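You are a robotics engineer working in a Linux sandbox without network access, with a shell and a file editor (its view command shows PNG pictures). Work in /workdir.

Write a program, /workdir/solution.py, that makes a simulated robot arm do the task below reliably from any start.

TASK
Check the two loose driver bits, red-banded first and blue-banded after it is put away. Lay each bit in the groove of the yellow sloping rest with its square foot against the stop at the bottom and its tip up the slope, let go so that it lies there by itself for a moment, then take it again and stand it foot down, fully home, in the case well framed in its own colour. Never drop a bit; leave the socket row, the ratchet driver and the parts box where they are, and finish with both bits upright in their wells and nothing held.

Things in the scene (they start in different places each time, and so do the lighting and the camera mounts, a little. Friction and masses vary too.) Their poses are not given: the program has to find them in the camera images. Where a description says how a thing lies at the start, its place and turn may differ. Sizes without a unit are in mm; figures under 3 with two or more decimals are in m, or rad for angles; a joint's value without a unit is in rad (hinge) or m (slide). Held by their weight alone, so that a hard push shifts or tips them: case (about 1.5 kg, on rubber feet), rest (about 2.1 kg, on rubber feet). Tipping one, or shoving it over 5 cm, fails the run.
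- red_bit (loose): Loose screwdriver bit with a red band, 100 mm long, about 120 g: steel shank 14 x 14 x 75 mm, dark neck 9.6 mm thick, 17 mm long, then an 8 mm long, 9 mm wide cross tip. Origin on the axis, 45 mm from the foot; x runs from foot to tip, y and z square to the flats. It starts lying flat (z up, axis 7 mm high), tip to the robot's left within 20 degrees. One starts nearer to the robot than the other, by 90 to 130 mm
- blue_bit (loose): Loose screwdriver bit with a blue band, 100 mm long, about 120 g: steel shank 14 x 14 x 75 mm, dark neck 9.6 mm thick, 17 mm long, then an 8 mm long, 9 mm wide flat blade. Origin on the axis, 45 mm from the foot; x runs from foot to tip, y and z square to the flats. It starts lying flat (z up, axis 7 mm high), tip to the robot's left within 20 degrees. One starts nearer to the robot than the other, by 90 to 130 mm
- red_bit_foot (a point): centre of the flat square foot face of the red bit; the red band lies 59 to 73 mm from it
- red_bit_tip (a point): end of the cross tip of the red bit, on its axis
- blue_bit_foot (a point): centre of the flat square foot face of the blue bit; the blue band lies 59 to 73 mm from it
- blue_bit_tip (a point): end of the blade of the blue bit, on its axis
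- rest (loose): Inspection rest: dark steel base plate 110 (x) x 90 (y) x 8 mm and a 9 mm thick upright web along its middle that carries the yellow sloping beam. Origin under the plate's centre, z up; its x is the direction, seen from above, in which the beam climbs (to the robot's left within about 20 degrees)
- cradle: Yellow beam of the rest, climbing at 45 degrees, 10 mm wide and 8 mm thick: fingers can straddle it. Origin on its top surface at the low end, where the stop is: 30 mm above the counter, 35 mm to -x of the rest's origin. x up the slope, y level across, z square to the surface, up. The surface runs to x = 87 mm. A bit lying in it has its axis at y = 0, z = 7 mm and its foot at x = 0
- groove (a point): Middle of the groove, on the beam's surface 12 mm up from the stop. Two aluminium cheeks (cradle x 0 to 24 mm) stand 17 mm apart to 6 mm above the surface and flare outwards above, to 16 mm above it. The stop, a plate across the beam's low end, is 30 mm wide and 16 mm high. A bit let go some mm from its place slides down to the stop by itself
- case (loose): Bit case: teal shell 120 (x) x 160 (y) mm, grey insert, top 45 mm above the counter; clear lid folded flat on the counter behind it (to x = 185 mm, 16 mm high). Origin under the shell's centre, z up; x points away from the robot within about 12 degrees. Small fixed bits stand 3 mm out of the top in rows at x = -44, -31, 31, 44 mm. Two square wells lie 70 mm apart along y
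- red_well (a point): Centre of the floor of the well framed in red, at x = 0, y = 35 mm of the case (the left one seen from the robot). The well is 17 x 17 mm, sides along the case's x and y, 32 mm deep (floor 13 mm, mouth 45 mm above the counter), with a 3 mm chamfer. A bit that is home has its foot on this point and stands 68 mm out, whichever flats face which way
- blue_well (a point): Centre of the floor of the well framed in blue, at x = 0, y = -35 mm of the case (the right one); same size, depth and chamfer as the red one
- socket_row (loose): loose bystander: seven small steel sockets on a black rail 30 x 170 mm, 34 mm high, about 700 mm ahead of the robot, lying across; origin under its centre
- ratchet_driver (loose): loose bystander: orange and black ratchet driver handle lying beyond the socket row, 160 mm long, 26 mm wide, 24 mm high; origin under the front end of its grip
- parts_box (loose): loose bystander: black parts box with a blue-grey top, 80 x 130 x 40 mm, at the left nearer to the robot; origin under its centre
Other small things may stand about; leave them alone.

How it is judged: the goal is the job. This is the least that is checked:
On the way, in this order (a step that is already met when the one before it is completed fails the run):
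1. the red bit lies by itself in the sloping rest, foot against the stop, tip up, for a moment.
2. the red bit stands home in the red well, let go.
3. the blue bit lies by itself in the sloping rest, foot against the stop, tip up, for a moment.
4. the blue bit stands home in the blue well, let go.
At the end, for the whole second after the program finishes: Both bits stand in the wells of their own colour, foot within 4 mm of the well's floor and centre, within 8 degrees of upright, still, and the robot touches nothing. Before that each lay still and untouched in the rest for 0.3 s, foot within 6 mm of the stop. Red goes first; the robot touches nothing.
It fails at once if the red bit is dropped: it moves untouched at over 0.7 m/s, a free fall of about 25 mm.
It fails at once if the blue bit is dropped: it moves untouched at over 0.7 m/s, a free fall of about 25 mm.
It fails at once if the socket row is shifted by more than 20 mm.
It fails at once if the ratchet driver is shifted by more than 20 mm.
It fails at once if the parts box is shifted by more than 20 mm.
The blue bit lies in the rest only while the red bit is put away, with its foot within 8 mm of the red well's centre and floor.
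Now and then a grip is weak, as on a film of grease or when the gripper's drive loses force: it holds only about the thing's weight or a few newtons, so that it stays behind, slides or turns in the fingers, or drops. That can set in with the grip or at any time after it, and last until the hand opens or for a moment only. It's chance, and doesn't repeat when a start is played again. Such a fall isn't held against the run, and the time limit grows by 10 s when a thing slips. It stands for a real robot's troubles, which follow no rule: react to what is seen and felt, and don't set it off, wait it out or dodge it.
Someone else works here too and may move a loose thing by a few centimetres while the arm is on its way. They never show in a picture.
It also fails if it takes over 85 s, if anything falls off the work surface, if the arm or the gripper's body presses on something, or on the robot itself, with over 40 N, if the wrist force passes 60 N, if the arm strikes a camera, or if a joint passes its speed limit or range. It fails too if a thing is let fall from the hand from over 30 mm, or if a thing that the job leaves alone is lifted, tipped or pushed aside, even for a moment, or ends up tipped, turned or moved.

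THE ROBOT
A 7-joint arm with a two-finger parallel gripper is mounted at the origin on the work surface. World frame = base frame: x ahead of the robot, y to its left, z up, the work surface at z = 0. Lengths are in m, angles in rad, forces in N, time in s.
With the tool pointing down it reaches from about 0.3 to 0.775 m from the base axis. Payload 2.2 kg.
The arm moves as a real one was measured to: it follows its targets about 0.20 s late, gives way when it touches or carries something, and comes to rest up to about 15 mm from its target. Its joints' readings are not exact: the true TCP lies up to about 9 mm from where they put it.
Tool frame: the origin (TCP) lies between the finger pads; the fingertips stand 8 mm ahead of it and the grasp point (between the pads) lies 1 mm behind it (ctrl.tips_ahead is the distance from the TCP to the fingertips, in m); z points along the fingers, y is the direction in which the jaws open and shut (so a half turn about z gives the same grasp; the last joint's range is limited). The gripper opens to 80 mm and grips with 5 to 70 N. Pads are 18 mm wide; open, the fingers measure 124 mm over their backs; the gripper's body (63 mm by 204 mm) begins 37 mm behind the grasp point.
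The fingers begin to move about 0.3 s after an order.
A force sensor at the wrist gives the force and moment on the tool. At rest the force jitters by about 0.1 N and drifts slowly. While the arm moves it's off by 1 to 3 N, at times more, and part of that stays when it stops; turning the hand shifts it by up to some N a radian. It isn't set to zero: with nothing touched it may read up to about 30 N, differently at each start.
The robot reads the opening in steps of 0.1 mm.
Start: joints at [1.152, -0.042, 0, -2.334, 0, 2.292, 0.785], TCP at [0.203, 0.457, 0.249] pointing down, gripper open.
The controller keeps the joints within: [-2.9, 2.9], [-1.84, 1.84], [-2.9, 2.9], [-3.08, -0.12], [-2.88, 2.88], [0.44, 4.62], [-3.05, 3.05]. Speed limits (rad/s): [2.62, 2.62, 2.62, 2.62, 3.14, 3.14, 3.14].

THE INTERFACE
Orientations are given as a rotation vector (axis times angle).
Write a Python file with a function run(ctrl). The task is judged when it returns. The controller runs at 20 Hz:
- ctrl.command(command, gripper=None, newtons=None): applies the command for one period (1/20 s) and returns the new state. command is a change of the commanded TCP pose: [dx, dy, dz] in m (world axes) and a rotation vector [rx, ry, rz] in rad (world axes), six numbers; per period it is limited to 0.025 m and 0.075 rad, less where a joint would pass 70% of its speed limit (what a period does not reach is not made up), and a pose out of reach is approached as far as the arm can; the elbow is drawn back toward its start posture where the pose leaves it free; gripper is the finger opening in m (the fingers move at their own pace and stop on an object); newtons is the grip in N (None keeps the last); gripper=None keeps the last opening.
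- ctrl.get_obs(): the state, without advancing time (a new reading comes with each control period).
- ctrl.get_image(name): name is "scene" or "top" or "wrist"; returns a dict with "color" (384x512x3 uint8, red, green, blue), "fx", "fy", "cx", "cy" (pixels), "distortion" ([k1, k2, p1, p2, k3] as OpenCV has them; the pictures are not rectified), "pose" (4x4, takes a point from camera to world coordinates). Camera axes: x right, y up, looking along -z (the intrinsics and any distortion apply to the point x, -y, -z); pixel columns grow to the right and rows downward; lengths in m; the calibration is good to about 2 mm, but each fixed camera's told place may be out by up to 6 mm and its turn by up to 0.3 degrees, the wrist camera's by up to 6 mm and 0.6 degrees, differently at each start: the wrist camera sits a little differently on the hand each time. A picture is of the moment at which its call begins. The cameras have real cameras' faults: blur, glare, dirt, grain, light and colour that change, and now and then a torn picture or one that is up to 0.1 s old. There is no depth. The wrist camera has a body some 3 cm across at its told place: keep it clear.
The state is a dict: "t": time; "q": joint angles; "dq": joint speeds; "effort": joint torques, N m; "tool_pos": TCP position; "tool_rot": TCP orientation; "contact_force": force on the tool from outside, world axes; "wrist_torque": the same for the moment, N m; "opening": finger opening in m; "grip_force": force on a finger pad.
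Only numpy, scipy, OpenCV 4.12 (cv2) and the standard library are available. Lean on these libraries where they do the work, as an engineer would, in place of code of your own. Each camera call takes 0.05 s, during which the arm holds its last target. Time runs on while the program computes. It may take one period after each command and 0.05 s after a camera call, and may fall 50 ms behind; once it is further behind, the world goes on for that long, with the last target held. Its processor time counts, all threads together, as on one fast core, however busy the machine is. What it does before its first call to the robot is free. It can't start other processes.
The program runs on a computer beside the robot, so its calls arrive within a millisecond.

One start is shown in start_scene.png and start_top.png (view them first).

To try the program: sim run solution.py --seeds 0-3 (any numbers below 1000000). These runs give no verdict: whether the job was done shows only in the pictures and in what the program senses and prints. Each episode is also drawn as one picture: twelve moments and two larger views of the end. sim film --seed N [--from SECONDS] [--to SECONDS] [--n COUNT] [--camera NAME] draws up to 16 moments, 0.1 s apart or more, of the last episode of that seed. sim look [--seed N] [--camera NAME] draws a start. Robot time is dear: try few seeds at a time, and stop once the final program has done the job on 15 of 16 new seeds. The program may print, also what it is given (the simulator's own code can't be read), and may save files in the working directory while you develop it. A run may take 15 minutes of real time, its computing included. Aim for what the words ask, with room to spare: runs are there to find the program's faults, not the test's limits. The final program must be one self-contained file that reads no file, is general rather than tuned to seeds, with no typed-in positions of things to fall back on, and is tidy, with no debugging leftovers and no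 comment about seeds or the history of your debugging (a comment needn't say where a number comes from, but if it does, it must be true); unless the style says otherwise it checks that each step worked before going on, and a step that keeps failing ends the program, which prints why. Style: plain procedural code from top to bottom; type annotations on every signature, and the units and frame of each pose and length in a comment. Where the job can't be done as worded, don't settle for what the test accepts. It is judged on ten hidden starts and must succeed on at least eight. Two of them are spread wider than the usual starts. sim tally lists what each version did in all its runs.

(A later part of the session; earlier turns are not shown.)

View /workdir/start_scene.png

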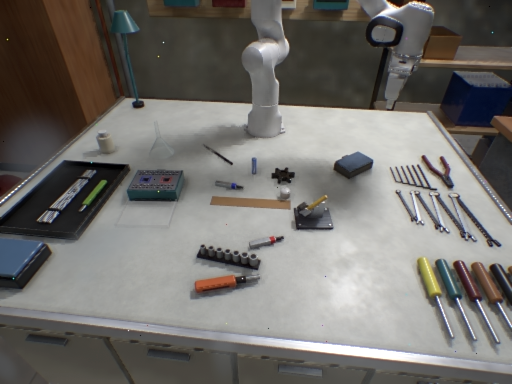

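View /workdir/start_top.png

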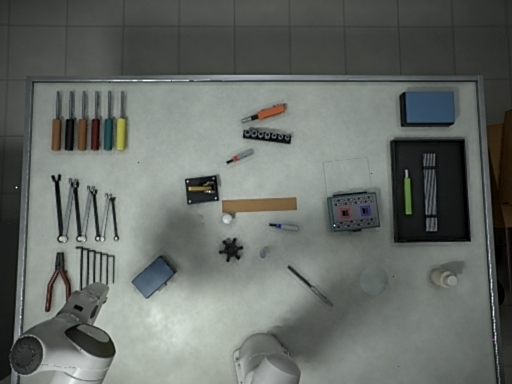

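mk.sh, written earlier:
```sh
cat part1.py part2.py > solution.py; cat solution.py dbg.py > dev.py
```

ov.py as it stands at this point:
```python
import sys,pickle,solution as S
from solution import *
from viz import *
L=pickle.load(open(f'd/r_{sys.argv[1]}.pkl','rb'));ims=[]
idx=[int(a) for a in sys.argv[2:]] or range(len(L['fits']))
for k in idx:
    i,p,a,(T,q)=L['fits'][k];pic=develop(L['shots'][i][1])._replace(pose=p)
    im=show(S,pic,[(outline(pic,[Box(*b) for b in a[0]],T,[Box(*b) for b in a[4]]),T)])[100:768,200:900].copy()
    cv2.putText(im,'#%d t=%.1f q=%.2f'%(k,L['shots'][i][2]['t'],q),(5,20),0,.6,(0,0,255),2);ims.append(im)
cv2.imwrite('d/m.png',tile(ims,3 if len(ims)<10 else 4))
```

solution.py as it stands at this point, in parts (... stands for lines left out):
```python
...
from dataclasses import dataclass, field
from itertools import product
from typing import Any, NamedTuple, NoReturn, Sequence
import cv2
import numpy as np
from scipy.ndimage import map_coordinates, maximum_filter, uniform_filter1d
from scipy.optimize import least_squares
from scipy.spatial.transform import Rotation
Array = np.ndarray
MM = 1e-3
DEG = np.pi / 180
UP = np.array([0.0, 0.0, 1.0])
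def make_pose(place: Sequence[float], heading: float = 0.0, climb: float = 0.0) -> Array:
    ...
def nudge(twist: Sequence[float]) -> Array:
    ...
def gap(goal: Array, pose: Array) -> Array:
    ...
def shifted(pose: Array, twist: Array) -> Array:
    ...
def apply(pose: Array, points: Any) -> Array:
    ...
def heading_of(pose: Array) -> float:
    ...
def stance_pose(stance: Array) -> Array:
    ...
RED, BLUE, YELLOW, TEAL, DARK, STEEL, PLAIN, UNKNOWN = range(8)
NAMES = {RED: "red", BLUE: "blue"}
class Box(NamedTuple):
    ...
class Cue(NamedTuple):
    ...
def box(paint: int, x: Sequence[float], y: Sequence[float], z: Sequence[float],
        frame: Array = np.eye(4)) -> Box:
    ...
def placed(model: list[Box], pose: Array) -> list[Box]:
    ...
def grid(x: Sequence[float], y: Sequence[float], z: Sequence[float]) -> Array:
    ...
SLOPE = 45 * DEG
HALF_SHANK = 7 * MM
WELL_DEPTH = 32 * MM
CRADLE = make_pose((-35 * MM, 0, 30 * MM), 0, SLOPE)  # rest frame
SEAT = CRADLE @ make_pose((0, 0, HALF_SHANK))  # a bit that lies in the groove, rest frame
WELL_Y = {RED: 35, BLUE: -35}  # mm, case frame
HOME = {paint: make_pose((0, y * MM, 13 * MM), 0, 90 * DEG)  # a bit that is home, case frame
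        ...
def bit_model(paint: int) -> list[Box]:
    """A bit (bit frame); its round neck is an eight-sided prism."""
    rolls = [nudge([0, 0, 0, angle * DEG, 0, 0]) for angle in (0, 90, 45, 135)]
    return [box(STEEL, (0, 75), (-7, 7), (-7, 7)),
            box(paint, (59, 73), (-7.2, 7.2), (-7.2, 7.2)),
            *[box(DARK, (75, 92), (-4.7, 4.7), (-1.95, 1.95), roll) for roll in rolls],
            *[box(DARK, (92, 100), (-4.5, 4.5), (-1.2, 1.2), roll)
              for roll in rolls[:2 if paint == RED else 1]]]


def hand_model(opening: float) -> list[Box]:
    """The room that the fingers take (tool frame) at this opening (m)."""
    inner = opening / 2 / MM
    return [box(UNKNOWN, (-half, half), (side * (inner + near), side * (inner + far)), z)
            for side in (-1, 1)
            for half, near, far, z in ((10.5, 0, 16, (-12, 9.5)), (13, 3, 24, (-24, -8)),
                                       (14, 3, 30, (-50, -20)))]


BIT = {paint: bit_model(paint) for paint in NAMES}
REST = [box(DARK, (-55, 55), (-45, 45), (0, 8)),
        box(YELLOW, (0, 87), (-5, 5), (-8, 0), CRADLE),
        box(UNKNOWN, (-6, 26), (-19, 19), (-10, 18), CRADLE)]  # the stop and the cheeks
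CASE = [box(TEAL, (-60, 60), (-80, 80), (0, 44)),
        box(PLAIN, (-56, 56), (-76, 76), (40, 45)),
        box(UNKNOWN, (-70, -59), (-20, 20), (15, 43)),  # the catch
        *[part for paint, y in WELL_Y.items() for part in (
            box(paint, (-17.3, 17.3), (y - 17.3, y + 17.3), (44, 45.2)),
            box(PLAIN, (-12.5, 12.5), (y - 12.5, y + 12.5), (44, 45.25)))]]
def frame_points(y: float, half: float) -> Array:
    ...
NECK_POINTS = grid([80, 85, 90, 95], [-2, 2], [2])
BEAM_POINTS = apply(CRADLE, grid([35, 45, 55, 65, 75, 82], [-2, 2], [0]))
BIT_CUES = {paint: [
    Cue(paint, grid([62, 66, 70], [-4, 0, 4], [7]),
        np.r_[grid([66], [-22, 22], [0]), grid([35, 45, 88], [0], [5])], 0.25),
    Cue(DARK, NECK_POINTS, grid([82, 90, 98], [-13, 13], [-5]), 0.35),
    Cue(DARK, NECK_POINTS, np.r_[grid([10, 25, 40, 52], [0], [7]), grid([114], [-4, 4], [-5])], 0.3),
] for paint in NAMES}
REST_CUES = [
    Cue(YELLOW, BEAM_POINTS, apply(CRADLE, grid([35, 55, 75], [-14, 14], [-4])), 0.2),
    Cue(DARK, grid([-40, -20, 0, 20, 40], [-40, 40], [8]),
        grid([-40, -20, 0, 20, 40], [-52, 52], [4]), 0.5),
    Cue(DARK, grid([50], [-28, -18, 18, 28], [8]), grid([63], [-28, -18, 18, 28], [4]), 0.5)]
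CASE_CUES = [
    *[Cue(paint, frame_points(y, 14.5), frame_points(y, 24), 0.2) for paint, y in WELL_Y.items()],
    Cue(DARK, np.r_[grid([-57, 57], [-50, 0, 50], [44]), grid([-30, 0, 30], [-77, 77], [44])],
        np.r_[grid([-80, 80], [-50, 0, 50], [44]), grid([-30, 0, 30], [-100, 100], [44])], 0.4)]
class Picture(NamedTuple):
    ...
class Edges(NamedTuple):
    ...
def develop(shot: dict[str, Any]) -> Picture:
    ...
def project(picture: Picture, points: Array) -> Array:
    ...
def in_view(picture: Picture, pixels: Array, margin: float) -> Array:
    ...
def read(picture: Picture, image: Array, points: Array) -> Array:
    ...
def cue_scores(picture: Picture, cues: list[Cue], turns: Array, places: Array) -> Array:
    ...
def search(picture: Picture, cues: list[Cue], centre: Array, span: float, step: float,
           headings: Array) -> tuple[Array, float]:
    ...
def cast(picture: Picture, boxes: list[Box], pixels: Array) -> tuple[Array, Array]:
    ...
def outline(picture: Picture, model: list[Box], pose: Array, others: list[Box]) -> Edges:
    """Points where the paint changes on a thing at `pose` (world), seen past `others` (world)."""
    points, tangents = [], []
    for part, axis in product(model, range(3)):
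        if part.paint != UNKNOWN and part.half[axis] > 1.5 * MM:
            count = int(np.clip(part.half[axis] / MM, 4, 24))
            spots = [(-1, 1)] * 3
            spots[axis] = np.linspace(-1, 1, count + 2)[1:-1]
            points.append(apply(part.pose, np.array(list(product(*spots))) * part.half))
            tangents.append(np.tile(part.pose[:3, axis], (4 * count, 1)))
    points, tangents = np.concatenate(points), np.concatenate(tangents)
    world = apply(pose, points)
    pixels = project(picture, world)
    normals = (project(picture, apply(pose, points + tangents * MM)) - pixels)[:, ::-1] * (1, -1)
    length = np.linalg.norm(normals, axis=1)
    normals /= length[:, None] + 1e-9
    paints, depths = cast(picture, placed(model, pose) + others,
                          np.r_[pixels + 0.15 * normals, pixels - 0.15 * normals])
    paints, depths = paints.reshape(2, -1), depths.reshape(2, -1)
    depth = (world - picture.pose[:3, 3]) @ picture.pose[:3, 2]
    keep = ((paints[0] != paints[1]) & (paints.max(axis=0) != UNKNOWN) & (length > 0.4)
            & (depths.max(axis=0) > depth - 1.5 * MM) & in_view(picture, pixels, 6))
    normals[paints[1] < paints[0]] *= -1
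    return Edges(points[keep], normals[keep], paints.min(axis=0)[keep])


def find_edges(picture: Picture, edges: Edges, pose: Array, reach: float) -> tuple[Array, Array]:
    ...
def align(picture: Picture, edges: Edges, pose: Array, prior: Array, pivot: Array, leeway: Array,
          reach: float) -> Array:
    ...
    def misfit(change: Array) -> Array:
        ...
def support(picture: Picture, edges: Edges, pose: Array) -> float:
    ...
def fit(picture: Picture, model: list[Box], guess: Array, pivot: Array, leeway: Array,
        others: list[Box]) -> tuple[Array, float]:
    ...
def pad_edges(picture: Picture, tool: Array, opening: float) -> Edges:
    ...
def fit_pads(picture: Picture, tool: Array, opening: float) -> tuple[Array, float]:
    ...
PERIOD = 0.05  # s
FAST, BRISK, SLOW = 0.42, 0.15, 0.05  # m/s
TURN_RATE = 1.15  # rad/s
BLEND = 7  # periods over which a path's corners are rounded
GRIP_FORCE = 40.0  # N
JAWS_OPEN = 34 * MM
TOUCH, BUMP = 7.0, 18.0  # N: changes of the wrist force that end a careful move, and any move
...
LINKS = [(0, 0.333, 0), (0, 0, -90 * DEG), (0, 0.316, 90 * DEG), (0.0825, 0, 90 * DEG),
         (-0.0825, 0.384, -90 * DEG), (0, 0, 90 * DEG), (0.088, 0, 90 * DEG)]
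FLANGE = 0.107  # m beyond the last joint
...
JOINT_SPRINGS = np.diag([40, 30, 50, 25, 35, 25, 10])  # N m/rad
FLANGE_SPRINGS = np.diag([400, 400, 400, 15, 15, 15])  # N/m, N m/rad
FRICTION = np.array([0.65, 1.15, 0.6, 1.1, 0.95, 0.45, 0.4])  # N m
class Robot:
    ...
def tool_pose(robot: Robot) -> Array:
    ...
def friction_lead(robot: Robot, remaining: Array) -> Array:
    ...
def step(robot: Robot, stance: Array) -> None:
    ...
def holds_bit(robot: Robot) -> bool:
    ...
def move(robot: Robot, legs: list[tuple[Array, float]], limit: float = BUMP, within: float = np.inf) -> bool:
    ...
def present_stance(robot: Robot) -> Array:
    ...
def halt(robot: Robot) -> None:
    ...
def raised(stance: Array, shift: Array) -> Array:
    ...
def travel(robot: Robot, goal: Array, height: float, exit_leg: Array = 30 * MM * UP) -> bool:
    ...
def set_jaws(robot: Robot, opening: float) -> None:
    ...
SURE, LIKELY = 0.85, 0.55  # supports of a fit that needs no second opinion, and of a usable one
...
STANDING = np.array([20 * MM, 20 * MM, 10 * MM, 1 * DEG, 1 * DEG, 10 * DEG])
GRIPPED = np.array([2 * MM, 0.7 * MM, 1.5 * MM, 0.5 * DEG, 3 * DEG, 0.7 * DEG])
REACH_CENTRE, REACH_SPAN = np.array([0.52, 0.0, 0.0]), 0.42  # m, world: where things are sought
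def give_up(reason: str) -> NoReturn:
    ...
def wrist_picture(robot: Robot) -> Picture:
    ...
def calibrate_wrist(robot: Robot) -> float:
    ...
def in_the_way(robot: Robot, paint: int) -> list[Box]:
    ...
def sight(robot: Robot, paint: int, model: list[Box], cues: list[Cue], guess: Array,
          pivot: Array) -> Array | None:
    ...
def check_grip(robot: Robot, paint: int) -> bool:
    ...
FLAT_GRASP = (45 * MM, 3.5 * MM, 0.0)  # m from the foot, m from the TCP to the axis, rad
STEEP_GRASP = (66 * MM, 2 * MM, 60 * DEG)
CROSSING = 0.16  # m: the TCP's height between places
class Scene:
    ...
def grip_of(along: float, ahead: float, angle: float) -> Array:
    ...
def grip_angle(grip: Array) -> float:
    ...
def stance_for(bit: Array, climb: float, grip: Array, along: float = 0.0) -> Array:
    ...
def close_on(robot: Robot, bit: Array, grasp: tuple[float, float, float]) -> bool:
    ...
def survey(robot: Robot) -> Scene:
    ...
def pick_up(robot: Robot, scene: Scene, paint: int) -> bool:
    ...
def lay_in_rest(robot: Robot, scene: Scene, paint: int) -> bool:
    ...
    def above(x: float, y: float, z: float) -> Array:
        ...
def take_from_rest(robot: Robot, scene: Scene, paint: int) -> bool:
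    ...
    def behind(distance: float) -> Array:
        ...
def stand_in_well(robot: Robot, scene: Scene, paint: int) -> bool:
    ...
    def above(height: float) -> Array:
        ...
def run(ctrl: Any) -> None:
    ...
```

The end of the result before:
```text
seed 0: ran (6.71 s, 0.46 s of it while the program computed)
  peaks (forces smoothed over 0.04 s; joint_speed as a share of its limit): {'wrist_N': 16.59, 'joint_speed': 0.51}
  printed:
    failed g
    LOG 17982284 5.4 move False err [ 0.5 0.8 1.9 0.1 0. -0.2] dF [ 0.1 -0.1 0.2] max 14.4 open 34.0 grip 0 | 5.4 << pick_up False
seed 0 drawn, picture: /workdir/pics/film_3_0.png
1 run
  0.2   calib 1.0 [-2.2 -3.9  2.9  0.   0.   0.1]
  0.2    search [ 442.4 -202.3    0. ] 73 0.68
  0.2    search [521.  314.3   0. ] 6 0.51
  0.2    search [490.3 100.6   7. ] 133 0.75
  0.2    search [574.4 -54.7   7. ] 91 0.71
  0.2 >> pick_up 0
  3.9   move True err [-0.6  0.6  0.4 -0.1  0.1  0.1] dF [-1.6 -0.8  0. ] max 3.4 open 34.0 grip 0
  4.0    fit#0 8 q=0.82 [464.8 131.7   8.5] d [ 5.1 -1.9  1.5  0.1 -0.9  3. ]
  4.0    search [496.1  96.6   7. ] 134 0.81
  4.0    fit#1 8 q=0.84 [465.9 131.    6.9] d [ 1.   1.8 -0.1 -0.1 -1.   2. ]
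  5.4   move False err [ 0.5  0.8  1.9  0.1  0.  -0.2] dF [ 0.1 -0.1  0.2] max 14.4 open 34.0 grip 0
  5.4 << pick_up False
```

```bash
cd /workdir; python3 ov.py 17982284; cat > tr.py <<'E'
import sys,pickle
from solution import *
np.set_printoptions(precision=1,suppress=True,linewidth=200)
L=pickle.load(open(f'd/r_{sys.argv[1]}.pkl','rb'));k=int(sys.argv[4]) if len(sys.argv)>4 else 1
for o in L['obs'][::k]:
    if float(sys.argv[2])<=o['t']<=float(sys.argv[3]):
        print('%.2f'%o['t'],o['tool_pos']*1000,gap(nudge(np.r_[o['tool_pos'],o['tool_rot']]),stance_pose(o['stance']))*np.repeat([1000,57.3],3),'trim',o['trim'][:3]*1000,'F',o['contact_force'],'%.1f %.1f'%(o['opening']*1e3,o['grip_force']))
E
python3 tr.py 17982284 2.6 6
```

View /workdir/d/m.png

View /workdir/pics/film_3_0.png

```text
2.60 [452.3 138.2  95.8] [-7.2  4.4 24.5  0.1 -0.  -1.4] trim [-0.2  0.3  0.3] F [  2.8   8.  -17.3] 34.0 0.0
2.65 [453.5 137.2  86.4] [-6.2  3.6 15.9 -0.1  0.1 -0.9] trim [-0.1  0.4  0.3] F [  3.7   9.1 -17.2] 34.0 0.0
2.70 [454.6 136.2  78.6] [-5.1  2.6  8.1 -0.3  0.2 -0.6] trim [-0.1  0.5  0.3] F [  3.1  10.  -18.6] 34.0 0.0
2.75 [455.8 135.2  72.6] [-3.9  1.6  2.1 -0.4  0.3 -0.3] trim [-0.1  0.5  0.4] F [  3.8  10.1 -18.6] 34.0 0.0
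2.80 [457.1 134.4  68.6] [-2.6  0.8 -1.9 -0.5  0.4 -0.1] trim [-0.   0.6  0.7] F [  4.    9.1 -18.4] 34.0 0.0
2.85 [458.3 133.8  66.5] [-1.4  0.2 -4.  -0.6  0.4 -0.1] trim [0.  0.7 1.1] F [  3.4   8.4 -17. ] 34.0 0.0
2.90 [459.3 133.5  65.9] [-0.4 -0.1 -4.6 -0.5  0.4 -0.1] trim [-0.   0.7  1.5] F [  4.    8.8 -17.2] 34.0 0.0
2.95 [459.9 133.5  66.4] [ 0.2 -0.2 -4.1 -0.4  0.4 -0.1] trim [-0.   0.8  1.9] F [  3.5   9.1 -16.6] 34.0 0.0
3.00 [460.4 133.6  67.5] [ 0.7 -0.  -3.  -0.2  0.3 -0.1] trim [-0.1  0.9  2.3] F [  3.2   8.3 -16.5] 34.0 0.0
3.05 [460.8 133.9  68.9] [ 1.1  0.3 -1.6 -0.1  0.2 -0.2] trim [-0.2  0.9  2.5] F [  3.6   8.8 -16.1] 34.0 0.0
3.10 [460.8 134.1  70.2] [ 1.1  0.5 -0.3  0.1  0.1 -0.2] trim [-0.2  0.9  2.7] F [  4.    9.8 -16.2] 34.0 0.0
3.15 [460.6 134.2  71.4] [ 0.9  0.6  0.9  0.2  0.  -0.2] trim [-0.3  0.9  2.8] F [  3.6   9.  -16.8] 34.0 0.0
3.20 [460.2 134.3  72.2] [ 0.5  0.7  1.7  0.2 -0.  -0.2] trim [-0.4  0.9  2.8] F [  3.1   8.8 -16.3] 34.0 0.0
3.25 [459.9 134.2  72.5] [ 0.2  0.6  2.   0.2 -0.  -0.1] trim [-0.4  0.9  2.7] F [  3.2   8.9 -15.9] 34.0 0.0
3.30 [459.8 134.2  72.4] [ 0.1  0.6  1.9  0.1 -0.   0.1] trim [-0.4  0.9  2.6] F [  3.3   9.  -16.6] 34.0 0.0
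3.35 [459.7 134.2  72.4] [ 0.   0.6  1.9  0.1 -0.   0.2] trim [-0.4  0.8  2.6] F [  3.    8.8 -16.3] 34.0 0.0
3.40 [459.6 134.4  72.2] [-0.1  0.7  1.7  0.1 -0.   0.3] trim [-0.4  0.8  2.5] F [  3.    8.9 -16.3] 34.0 0.0
3.45 [459.4 134.6  71.9] [-0.3  1.   1.4  0.1  0.1  0.3] trim [-0.4  0.8  2.4] F [  3.    9.2 -16.2] 34.0 0.0
3.50 [459.1 134.8  71.6] [-0.6  1.2  1.1  0.2  0.1  0.2] trim [-0.4  0.7  2.3] F [  3.2   9.6 -16.7] 34.0 0.0
3.55 [458.9 134.9  71.3] [-0.8  1.2  0.8  0.3  0.2 -0. ] trim [-0.4  0.7  2.3] F [  3.2   9.2 -16.8] 34.0 0.0
3.60 [458.9 134.5  71.2] [-0.8  0.9  0.7  0.3  0.2 -0.1] trim [-0.3  0.6  2.3] F [  2.7   9.4 -17.1] 34.0 0.0
3.65 [459.1 133.9  71.2] [-0.6  0.3  0.7  0.1  0.2 -0.1] trim [-0.3  0.6  2.2] F [  3.    9.1 -16.8] 34.0 0.0
3.70 [459.2 133.5  71.2] [-0.5 -0.1  0.7 -0.1  0.1 -0.1] trim [-0.3  0.5  2.2] F [  3.1   9.  -16.5] 34.0 0.0
3.75 [459.3 133.3  71.2] [-0.4 -0.3  0.7 -0.2  0.1 -0. ] trim [-0.2  0.6  2.2] F [  3.3   9.2 -16.9] 34.0 0.0
3.80 [459.2 133.5  71.1] [-0.5 -0.1  0.6 -0.2  0.1  0. ] trim [-0.2  0.6  2.1] F [  3.4   8.8 -16.4] 34.0 0.0
3.85 [459.1 134.2  70.9] [-0.6  0.6  0.4 -0.1  0.1  0.1] trim [-0.2  0.6  2.1] F [  3.5   9.  -16.3] 34.0 0.0
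4.11 [459.1 134.3  70.1] [-0.8  0.8  0.6  0.5  0.3 -0.3] trim [-0.2  0.5  2.1] F [  3.4   9.3 -16.4] 34.0 0.0
4.16 [459.2 134.1  70.1] [-1.1  0.8  2.6  0.5  0.3 -0.6] trim [-0.1  0.5  2.1] F [  3.4   8.3 -16.6] 34.0 0.0
4.21 [459.3 133.8  70.1] [-1.6  0.7  5.7  0.4  0.2 -0.7] trim [-0.1  0.4  2.1] F [  3.5   9.2 -16.2] 34.0 0.0
4.26 [459.5 133.5  69.9] [-2.2  0.8  9.7  0.2  0.2 -0.8] trim [-0.1  0.4  2.1] F [  3.8   8.5 -15.9] 34.0 0.0
4.31 [459.8 133.5  69.4] [-2.7  1.1 14.   0.1  0.1 -0.9] trim [-0.1  0.4  2. ] F [  3.3   9.3 -16.6] 34.0 0.0
4.36 [460.2 133.7  68.1] [-3.2  1.7 18.1  0.1 -0.  -1.2] trim [-0.   0.4  1.9] F [  3.    8.9 -16.6] 34.0 0.0
4.41 [460.7 134.2  65.8] [-3.6  2.6 21.9  0.1 -0.1 -1.4] trim [-0.   0.4  1.8] F [  2.5  10.1 -15.8] 34.0 0.0
4.46 [461.2 134.6  62.6] [-3.8  3.2 24.   0.2 -0.2 -1.5] trim [0.  0.3 1.6] F [  3.9   9.9 -16.4] 34.0 0.0
4.51 [461.8 134.4  58.3] [-3.7  3.2 24.8  0.3 -0.2 -1.4] trim [0.1 0.3 1.4] F [  3.5   9.4 -16.4] 34.0 0.0
4.56 [462.4 133.7  53.2] [-3.4  2.7 24.1  0.3 -0.2 -1.2] trim [0.1 0.2 1.3] F [  3.8  10.5 -16.9] 34.0 0.0
4.61 [463.1 132.7  47.5] [-2.8  1.7 22.4  0.3 -0.1 -0.9] trim [0.1 0.2 1.1] F [  3.5   9.5 -16.1] 34.0 0.0
4.66 [463.7 131.6  41.6] [-2.2  0.6 20.2  0.2 -0.1 -0.7] trim [0.2 0.2 0.9] F [  3.8   8.2 -16.8] 34.0 0.0
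4.71 [464.2 130.7  35.7] [-1.7 -0.3 17.5  0.2 -0.  -0.6] trim [0.2 0.2 0.8] F [  2.9   8.1 -16. ] 34.0 0.0
4.76 [464.6 130.1  30.2] [-1.3 -0.9 14.6  0.1  0.1 -0.4] trim [0.2 0.2 0.8] F [  3.    8.1 -16.6] 34.0 0.0
4.81 [464.9 129.8  25.2] [-1.  -1.1 11.7  0.1  0.1 -0.4] trim [0.2 0.2 0.7] F [  3.    8.1 -17.1] 34.0 0.0
4.86 [465.1 129.9  20.8] [-0.8 -1.   8.8  0.1  0.1 -0.4] trim [0.2 0.3 0.8] F [  3.7   8.3 -17.1] 34.0 0.0
4.91 [465.2 130.3  17.1] [-0.6 -0.7  6.2  0.1  0.1 -0.3] trim [0.3 0.3 0.8] F [  3.9   8.8 -16.7] 34.0 0.0
4.96 [465.4 130.7  14.1] [-0.5 -0.2  3.7  0.   0.2 -0.3] trim [0.3 0.3 1. ] F [  3.3   9.1 -16.7] 34.0 0.0
5.01 [465.6 131.1  11.9] [-0.3  0.2  1.5  0.   0.2 -0.2] trim [0.3 0.4 1.1] F [-1.3  4.9 -3.7] 34.0 7.9
5.06 [466.1 131.3  12.3] [ 0.5  0.1  0.4 -0.  -0.   0. ] trim [0.3 0.4 1.1] F [  3.5   8.8 -15.9] 34.0 0.0
5.11 [466.5 131.4  12.3] [ 1.   0.3  0.4 -0.  -0.1  0. ] trim [0.3 0.4 1.1] F [  3.6   9.1 -16.4] 34.0 0.0
5.16 [466.5 131.4  12.3] [ 0.9  0.3  0.4 -0.  -0.1  0. ] trim [0.2 0.3 1.1] F [  2.8   8.8 -16.6] 34.0 0.0
5.21 [466.5 131.4  12.3] [ 0.9  0.3  0.4 -0.  -0.1  0. ] trim [0.2 0.3 1. ] F [  3.1   8.8 -16.7] 34.0 0.0
5.26 [466.5 131.5  12.3] [ 0.9  0.3  0.4 -0.  -0.1  0. ] trim [0.1 0.3 1. ] F [  3.2   8.7 -16.3] 34.0 0.0
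5.31 [466.5 131.5  12.3] [ 0.9  0.4  0.4 -0.  -0.1  0. ] trim [0.1 0.3 1. ] F [  3.3   8.8 -16.6] 34.0 0.0
5.36 [466.4 131.6  12.3] [ 0.8  0.5  0.4 -0.  -0.1  0. ] trim [0.  0.3 1. ] F [  3.1   9.1 -16.2] 34.0 0.0
5.41 [466.4 131.7  12.3] [ 0.8  0.6  0.4  0.  -0.1  0. ] trim [-0.   0.3  1. ] F [  3.    9.2 -16.5] 34.0 0.0
```

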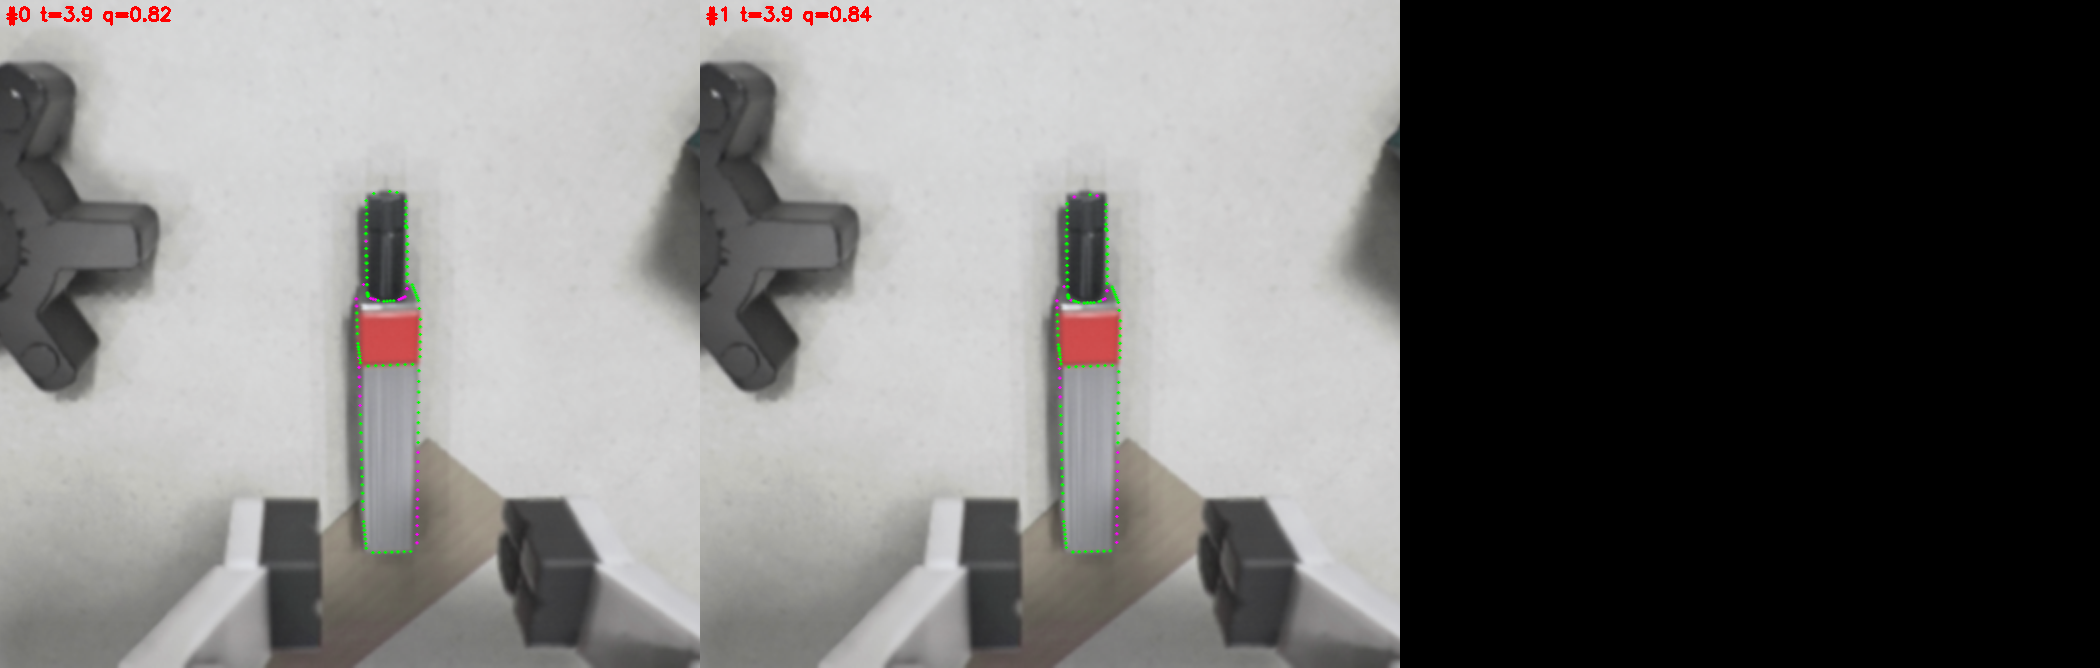

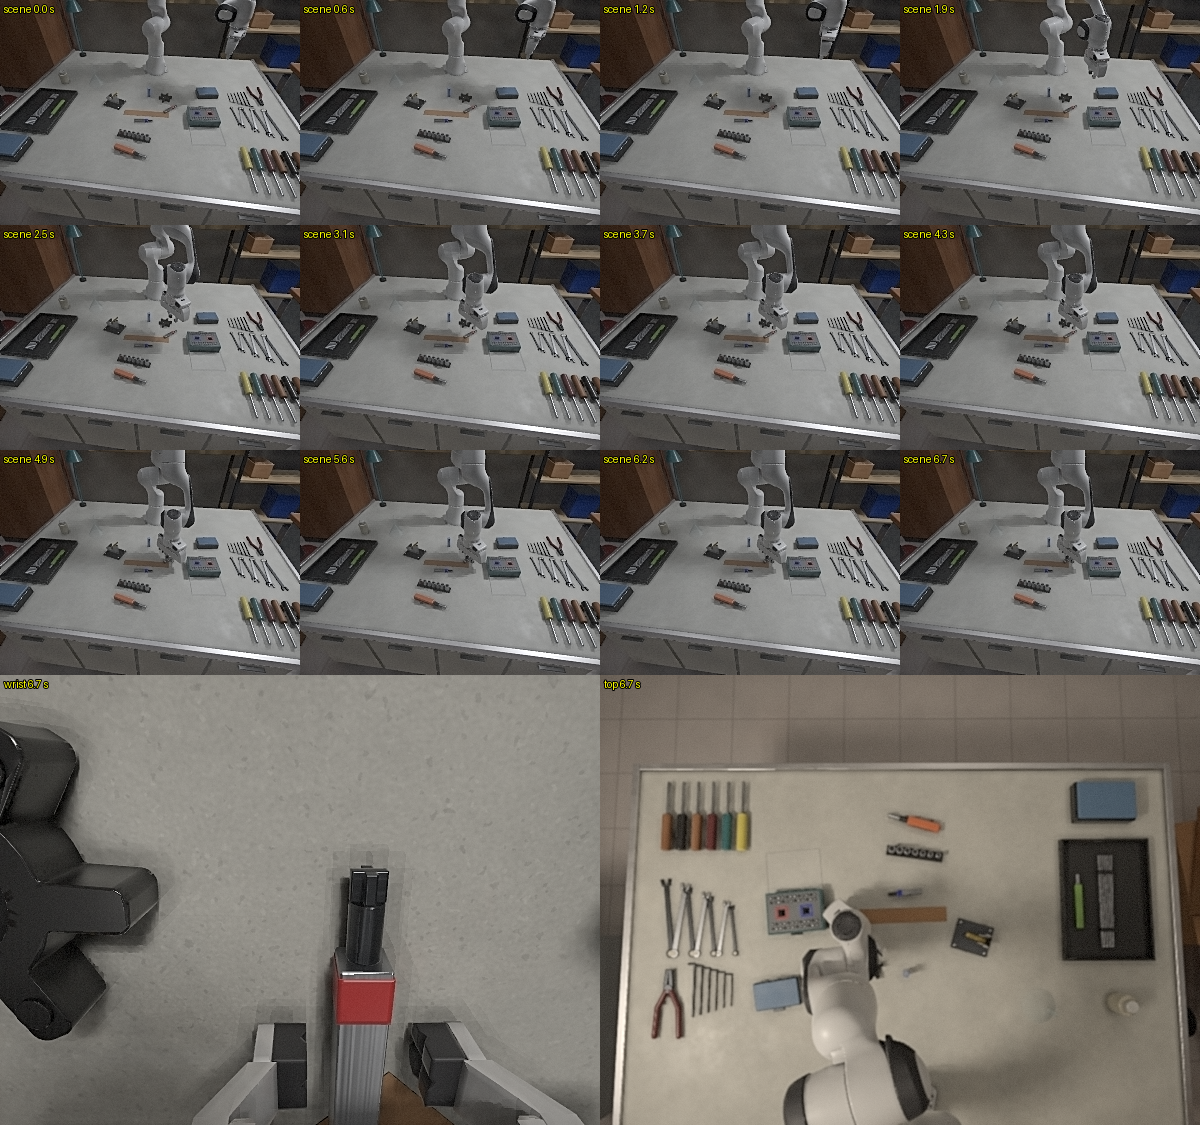

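```bash
cd /workdir; python3 - <<'E'
s=open('part1.py').read()
s=s.replace("(-7.2, 7.2), (-7.2, 7.2)","(-7.03, 7.03), (-7.03, 7.03)").replace("(44, 45.2)","(44, 45.02)").replace("(44, 45.25)","(44, 45.04)").replace("0.15 * normals","0.3 * normals")
open('part1.py','w').write(s)
E
sh mk.sh; cat solution.py - > probe2.py <<'E'

import pickle,time
def run(ctrl):
    state = ctrl.get_obs()
    tool = nudge(np.r_[state["tool_pos"], state["tool_rot"]])
    robot = Robot(ctrl, state, np.r_[tool[:3, 3], np.arctan2(tool[1, 0], tool[0, 0]), 0], tool, tool)
    shots=[];touch={}
    def snap(k,T): shots.append((k,T,ctrl.get_image('wrist'),ctrl.get_obs()))
    snap('start',None);calibrate_wrist(robot);sc=survey(robot)
    def feel(k):
        f0=robot.state['contact_force'].copy()
        for i in range(80):
            step(robot,raised(robot.stance,-.0006*UP))
            if robot.state['contact_force'][2]-f0[2]>3: break
        touch[k]=robot.state['tool_pos'].copy();halt(robot)
    for p in (RED,BLUE):
        g=stance_for(sc.bits[p],0,grip_of(*FLAT_GRASP),.045);travel(robot,raised(g,.1*UP),.14)
        b=sight(robot,p,BIT[p],BIT_CUES[p],sc.bits[p],make_pose((.045,0,0)));snap(p,b);g=stance_for(b,0,grip_of(*FLAT_GRASP),.045)
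        for h in (.06,.012): move(robot,[(raised(g,h*UP),.1)]);snap(p,b)
        feel(p);snap(p,b)
    c=sc.case;g=np.r_[c[:2,3],.17,heading_of(c)+np.pi/2,0];travel(robot,g,.17)
    c=sight(robot,RED,CASE,CASE_CUES,c,make_pose((0,0,.045)));snap('case',c);g[:2]=c[:2,3]
    move(robot,[(g+[0,0,0,-np.pi*.9,0],.1)]);snap('case',c)
    move(robot,[(g+[0,0,-.06,-np.pi/2,0],.1)]);snap('case',c)
    move(robot,[(g+[0,0,-.06,0,0],.1)]);snap('case',c)
    robot.jaws=.006;move(robot,[(np.r_[g[:2],c[2,3]+.067,g[3:]],.1)]);snap('case',c);feel('case');snap('case',c)
    pickle.dump((shots,touch),open('d/c_%d.pkl'%(time.time()*1000%1e8),'wb'));print(touch)
E
sim run probe2.py --seeds 0-2
cat > an4.py <<'E'
import pickle,glob,sys
from solution import *
np.set_printoptions(precision=1,suppress=True,linewidth=200)
tl=lambda o:nudge(np.r_[o['tool_pos'],o['tool_rot']])
for f in sorted(glob.glob('d/c_*')):
    shots,touch=pickle.load(open(f,'rb'));print(f)
    for k,T,im,o in shots:
        p=develop(im);seen,q=fit_pads(p,tl(o),o['opening']);D=gap(np.linalg.inv(tl(o))@seen,np.eye(4))*np.repeat([1000,57.3],3)
        if k=='start':
            mount=np.linalg.inv(p.pose)@tl(o)@np.linalg.inv(seen)@p.pose;print(D,q,im['fx'],im['fy'],im['cx'],im['cy']);continue
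        p=p._replace(pose=p.pose@mount);piv=make_pose((0,0,.045) if k=='case' else (.045,0,0))
        P,s=fit(p,CASE if k=='case' else BIT[k],T,piv,STANDING,placed(hand_model(o['opening']),tl(o)))
        print(k,'h %.0f'%(o['tool_pos'][2]*1e3),(P@piv)[:3,3]*1e3,'zerr %.1f'%(((P@piv)[2,3]-(touch[k][2]-.008+(0 if k=='case' else .007)))*1e3),Rotation.from_matrix(P[:3,:3]).as_euler('ZYX')/DEG,'%.2f'%s,'pads',D,'%.2f'%q)
E
python3 an4.py
```

```text
seed 0: ran (28.87 s, 0.22 s of it while the program computed)
  peaks (forces smoothed over 0.04 s; joint_speed as a share of its limit): {'wrist_N': 5.59, 'joint_speed': 0.51}
  printed:
    {0: array([0.4658132 , 0.13073996, 0.01188688]), 1: array([ 0.57939895, -0.01693313,  0.01276027]), 'case': array([0.52365741, 0.30986413, 0.05795766])}
seed 1: stopped at 4.24 s: the program stopped with an error, or used up its computing time (4.24 s, 0.29 s of it while the program computed)
  peaks (forces smoothed over 0.04 s; joint_speed as a share of its limit): {'wrist_N': 2.5, 'joint_speed': 0.38}
  printed:
    Traceback (most recent call last):
      File "/workdir/probe2.py", line 802, in run
        b=sight(robot,p,BIT[p],BIT_CUES[p],sc.bits[p],make_pose((.045,0,0)));snap(p,b);g=stance_for(b,0,grip_of(*FLAT_GRASP),.045)
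                                                                                         ~~~~~~~~~~^^^^^^^^^^^^^^^^^^^^^^^^^^^^^^^
      File "/workdir/probe2.py", line 665, in stance_for
        heading = (heading_of(bit) + 135 * DEG) % (2 * np.pi) - 135 * DEG
                   ~~~~~~~~~~^^^^^
      File "/workdir/probe2.py", line 71, in heading_of
        return float(np.arctan2(-pose[0, 1], pose[1, 1]))
                                 ~~~~^^^^^^
    TypeError: 'NoneType' object is not subscriptable
seed 2: ran (29.32 s, 0.28 s of it while the program computed)
  peaks (forces smoothed over 0.04 s; joint_speed as a share of its limit): {'wrist_N': 20.75, 'joint_speed': 0.47}; upsets: ['red_bit was moved 19 mm at 1.9 s']
  printed:
    {0: array([ 0.56726131, -0.01761593,  0.01258094]), 1: array([0.48698546, 0.06577327, 0.01200619]), 'case': array([0.62465728, 0.18264481, 0.0583154 ])}
seed 0 drawn, picture: /workdir/pics/film_6_0.png
seed 1 drawn, picture: /workdir/pics/film_6_1.png
seed 2 drawn, picture: /workdir/pics/film_6_2.png
3 run
d/c_18090690.pkl
[-2.5  2.3 -4.1  0.1 -0.  -0.1] 1.0 312.512 312.072 253.62800000000001 191.756
0 h 110 [466.1 130.5   7. ] zerr -3.9 [135.8   0.3  -0.5] 0.82 pads [-1.5  2.8 -4.6  0.  -0.  -0. ] 1.00
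0 h 71 [465.4 131.6   7.6] zerr -3.3 [135.9   0.9  -0.8] 0.82 pads [-2.3  2.4 -4.9  0.1 -0.  -0. ] 1.00
0 h 21 [465.2 132.9   7.1] zerr -3.8 [137.4   0.2  -0.5] 0.49 pads [-2.1  2.1 -4.6  0.1 -0.  -0.1] 1.00
0 h 12 [466.6 132.4   5.3] zerr -5.6 [137.5   0.2  -0.1] 0.51 pads [-2.2  2.3 -5.2  0.1 -0.  -0.1] 1.00
1 h 111 [579.2 -16.4   7.8] zerr -4.0 [94.7  0.8  0.1] 0.91 pads [-3.2  2.2 -4.7  0.  -0.  -0. ] 1.00
1 h 69 [579.1 -15.2   8.1] zerr -3.6 [95.2  0.9 -0.1] 0.85 pads [-2.3  2.3 -4.7  0.1 -0.  -0.1] 1.00
1 h 21 [578.9 -14.    8.2] zerr -3.6 [95.4  0.4  0.1] 0.76 pads [-2.3  2.1 -4.6  0.1 -0.  -0.1] 1.00
1 h 13 [578.7 -14.    8.1] zerr -3.7 [94.8  0.3  0.2] 0.71 pads [-2.3  2.3 -5.   0.1 -0.  -0. ] 1.00
case h 169 [523.2 310.7  45.9] zerr -4.1 [ 4.8 -0.4 -0.2] 1.00 pads [-2.7  2.4 -4.2  0.1 -0.  -0. ] 1.00
case h 169 [524.  312.8  47. ] zerr -3.0 [ 4.6 -2.9  0.1] 0.89 pads [-1.9  2.2 -4.9 -0.  -0.   0.1] 1.00
case h 110 [520.4 312.5  45.7] zerr -4.2 [ 4.7 -0.6  0.4] 0.74 pads [-2.5  2.3 -4.6  0.1  0.  -0.1] 1.00
case h 111 [521.8 311.8  46.9] zerr -3.1 [ 4.8 -0.3 -0.4] 0.89 pads [-2.5  2.3 -4.5  0.  -0.  -0. ] 0.85
case h 68 [521.  312.   46.2] zerr -3.8 [ 4.8 -1.3 -0.4] 0.80 pads [-1.5  1.9 -1.7  0.  -0.   0. ] 0.94
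case h 58 [520.8 312.2  47.4] zerr -2.6 [ 4.8 -0.3 -0.4] 0.81 pads [-1.9  2.1 -5.1 -0.1 -0.   0.2] 1.00
d/c_18097354.pkl
[-4.1  0.8 -2.1 -0.2 -0.   0.3] 0.9791666666666667 312.512 312.072 253.62800000000001 191.756
0 h 110 [565.9 -19.6   6.1] zerr -5.5 [91.2  0.8 -0. ] 0.82 pads [-3.9  0.7 -2.6 -0.2 -0.   0.2] 1.00
0 h 71 [565.2 -18.5   6.7] zerr -4.9 [91.5  0.9 -0.7] 0.93 pads [-3.5  0.7 -2.6 -0.2 -0.   0.2] 1.00
0 h 23 [564.4 -16.5   8.4] zerr -3.1 [92.6  0.3 -0.5] 0.56 pads [-3.6  0.5 -2.7 -0.2 -0.   0.2] 1.00
0 h 13 [564.7 -16.3   8.5] zerr -3.1 [93.5  0.3 -0.7] 0.48 pads [-3.8  0.7 -3.2 -0.2 -0.   0.3] 1.00
1 h 111 [486.5  65.5  -5.8] zerr -16.8 [111.7   0.1  -1. ] 0.84 pads [-4.   1.3 -2.7 -0.1 -0.   0.1] 0.87
1 h 57 [484.4  67.6   0.4] zerr -10.6 [111.6  -0.   -0.9] 0.81 pads [-3.6  0.5 -2.4 -0.2 -0.   0.2] 1.00
1 h 12 [482.6  69.    4.6] zerr -6.4 [111.5   0.5  -0.5] 0.81 pads [-3.8  0.7 -3.  -0.2 -0.   0.2] 1.00
1 h 12 [482.7  68.9   4.4] zerr -6.6 [111.5   0.4  -0.4] 0.81 pads [-3.8  0.7 -3.  -0.2 -0.   0.2] 1.00
case h 169 [624.9 184.   46.8] zerr -3.5 [-10.9   0.5  -0.7] 0.95 pads [-3.9  0.7 -2.4 -0.2 -0.   0.2] 1.00
case h 169 [624.5 185.2  47.5] zerr -2.8 [-10.8  -3.4  -0.1] 0.93 pads [-3.3  0.6 -2.2 -0.2 -0.   0.2] 1.00
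case h 111 [622.2 186.2  46.5] zerr -3.9 [-10.    0.1  -1.2] 0.77 pads [-3.9  0.7 -2.7 -0.2  0.   0.2] 1.00
case h 109 [623.3 185.3  47.2] zerr -3.1 [-10.7   0.1  -0.6] 0.87 pads [-3.8  0.5 -2.1 -0.1 -0.   0.1] 0.94
case h 69 [622.1 185.7  47.4] zerr -3.0 [-10.8  -0.4  -1. ] 0.84 pads [-2.6  0.3 -3.8 -0.1  0.   0.1] 1.00
case h 58 [622.  185.9  47.4] zerr -2.9 [-10.7  -0.1  -0.4] 0.81 pads [-2.9  0.4 -4.  -0.1  0.   0.1] 1.00
```

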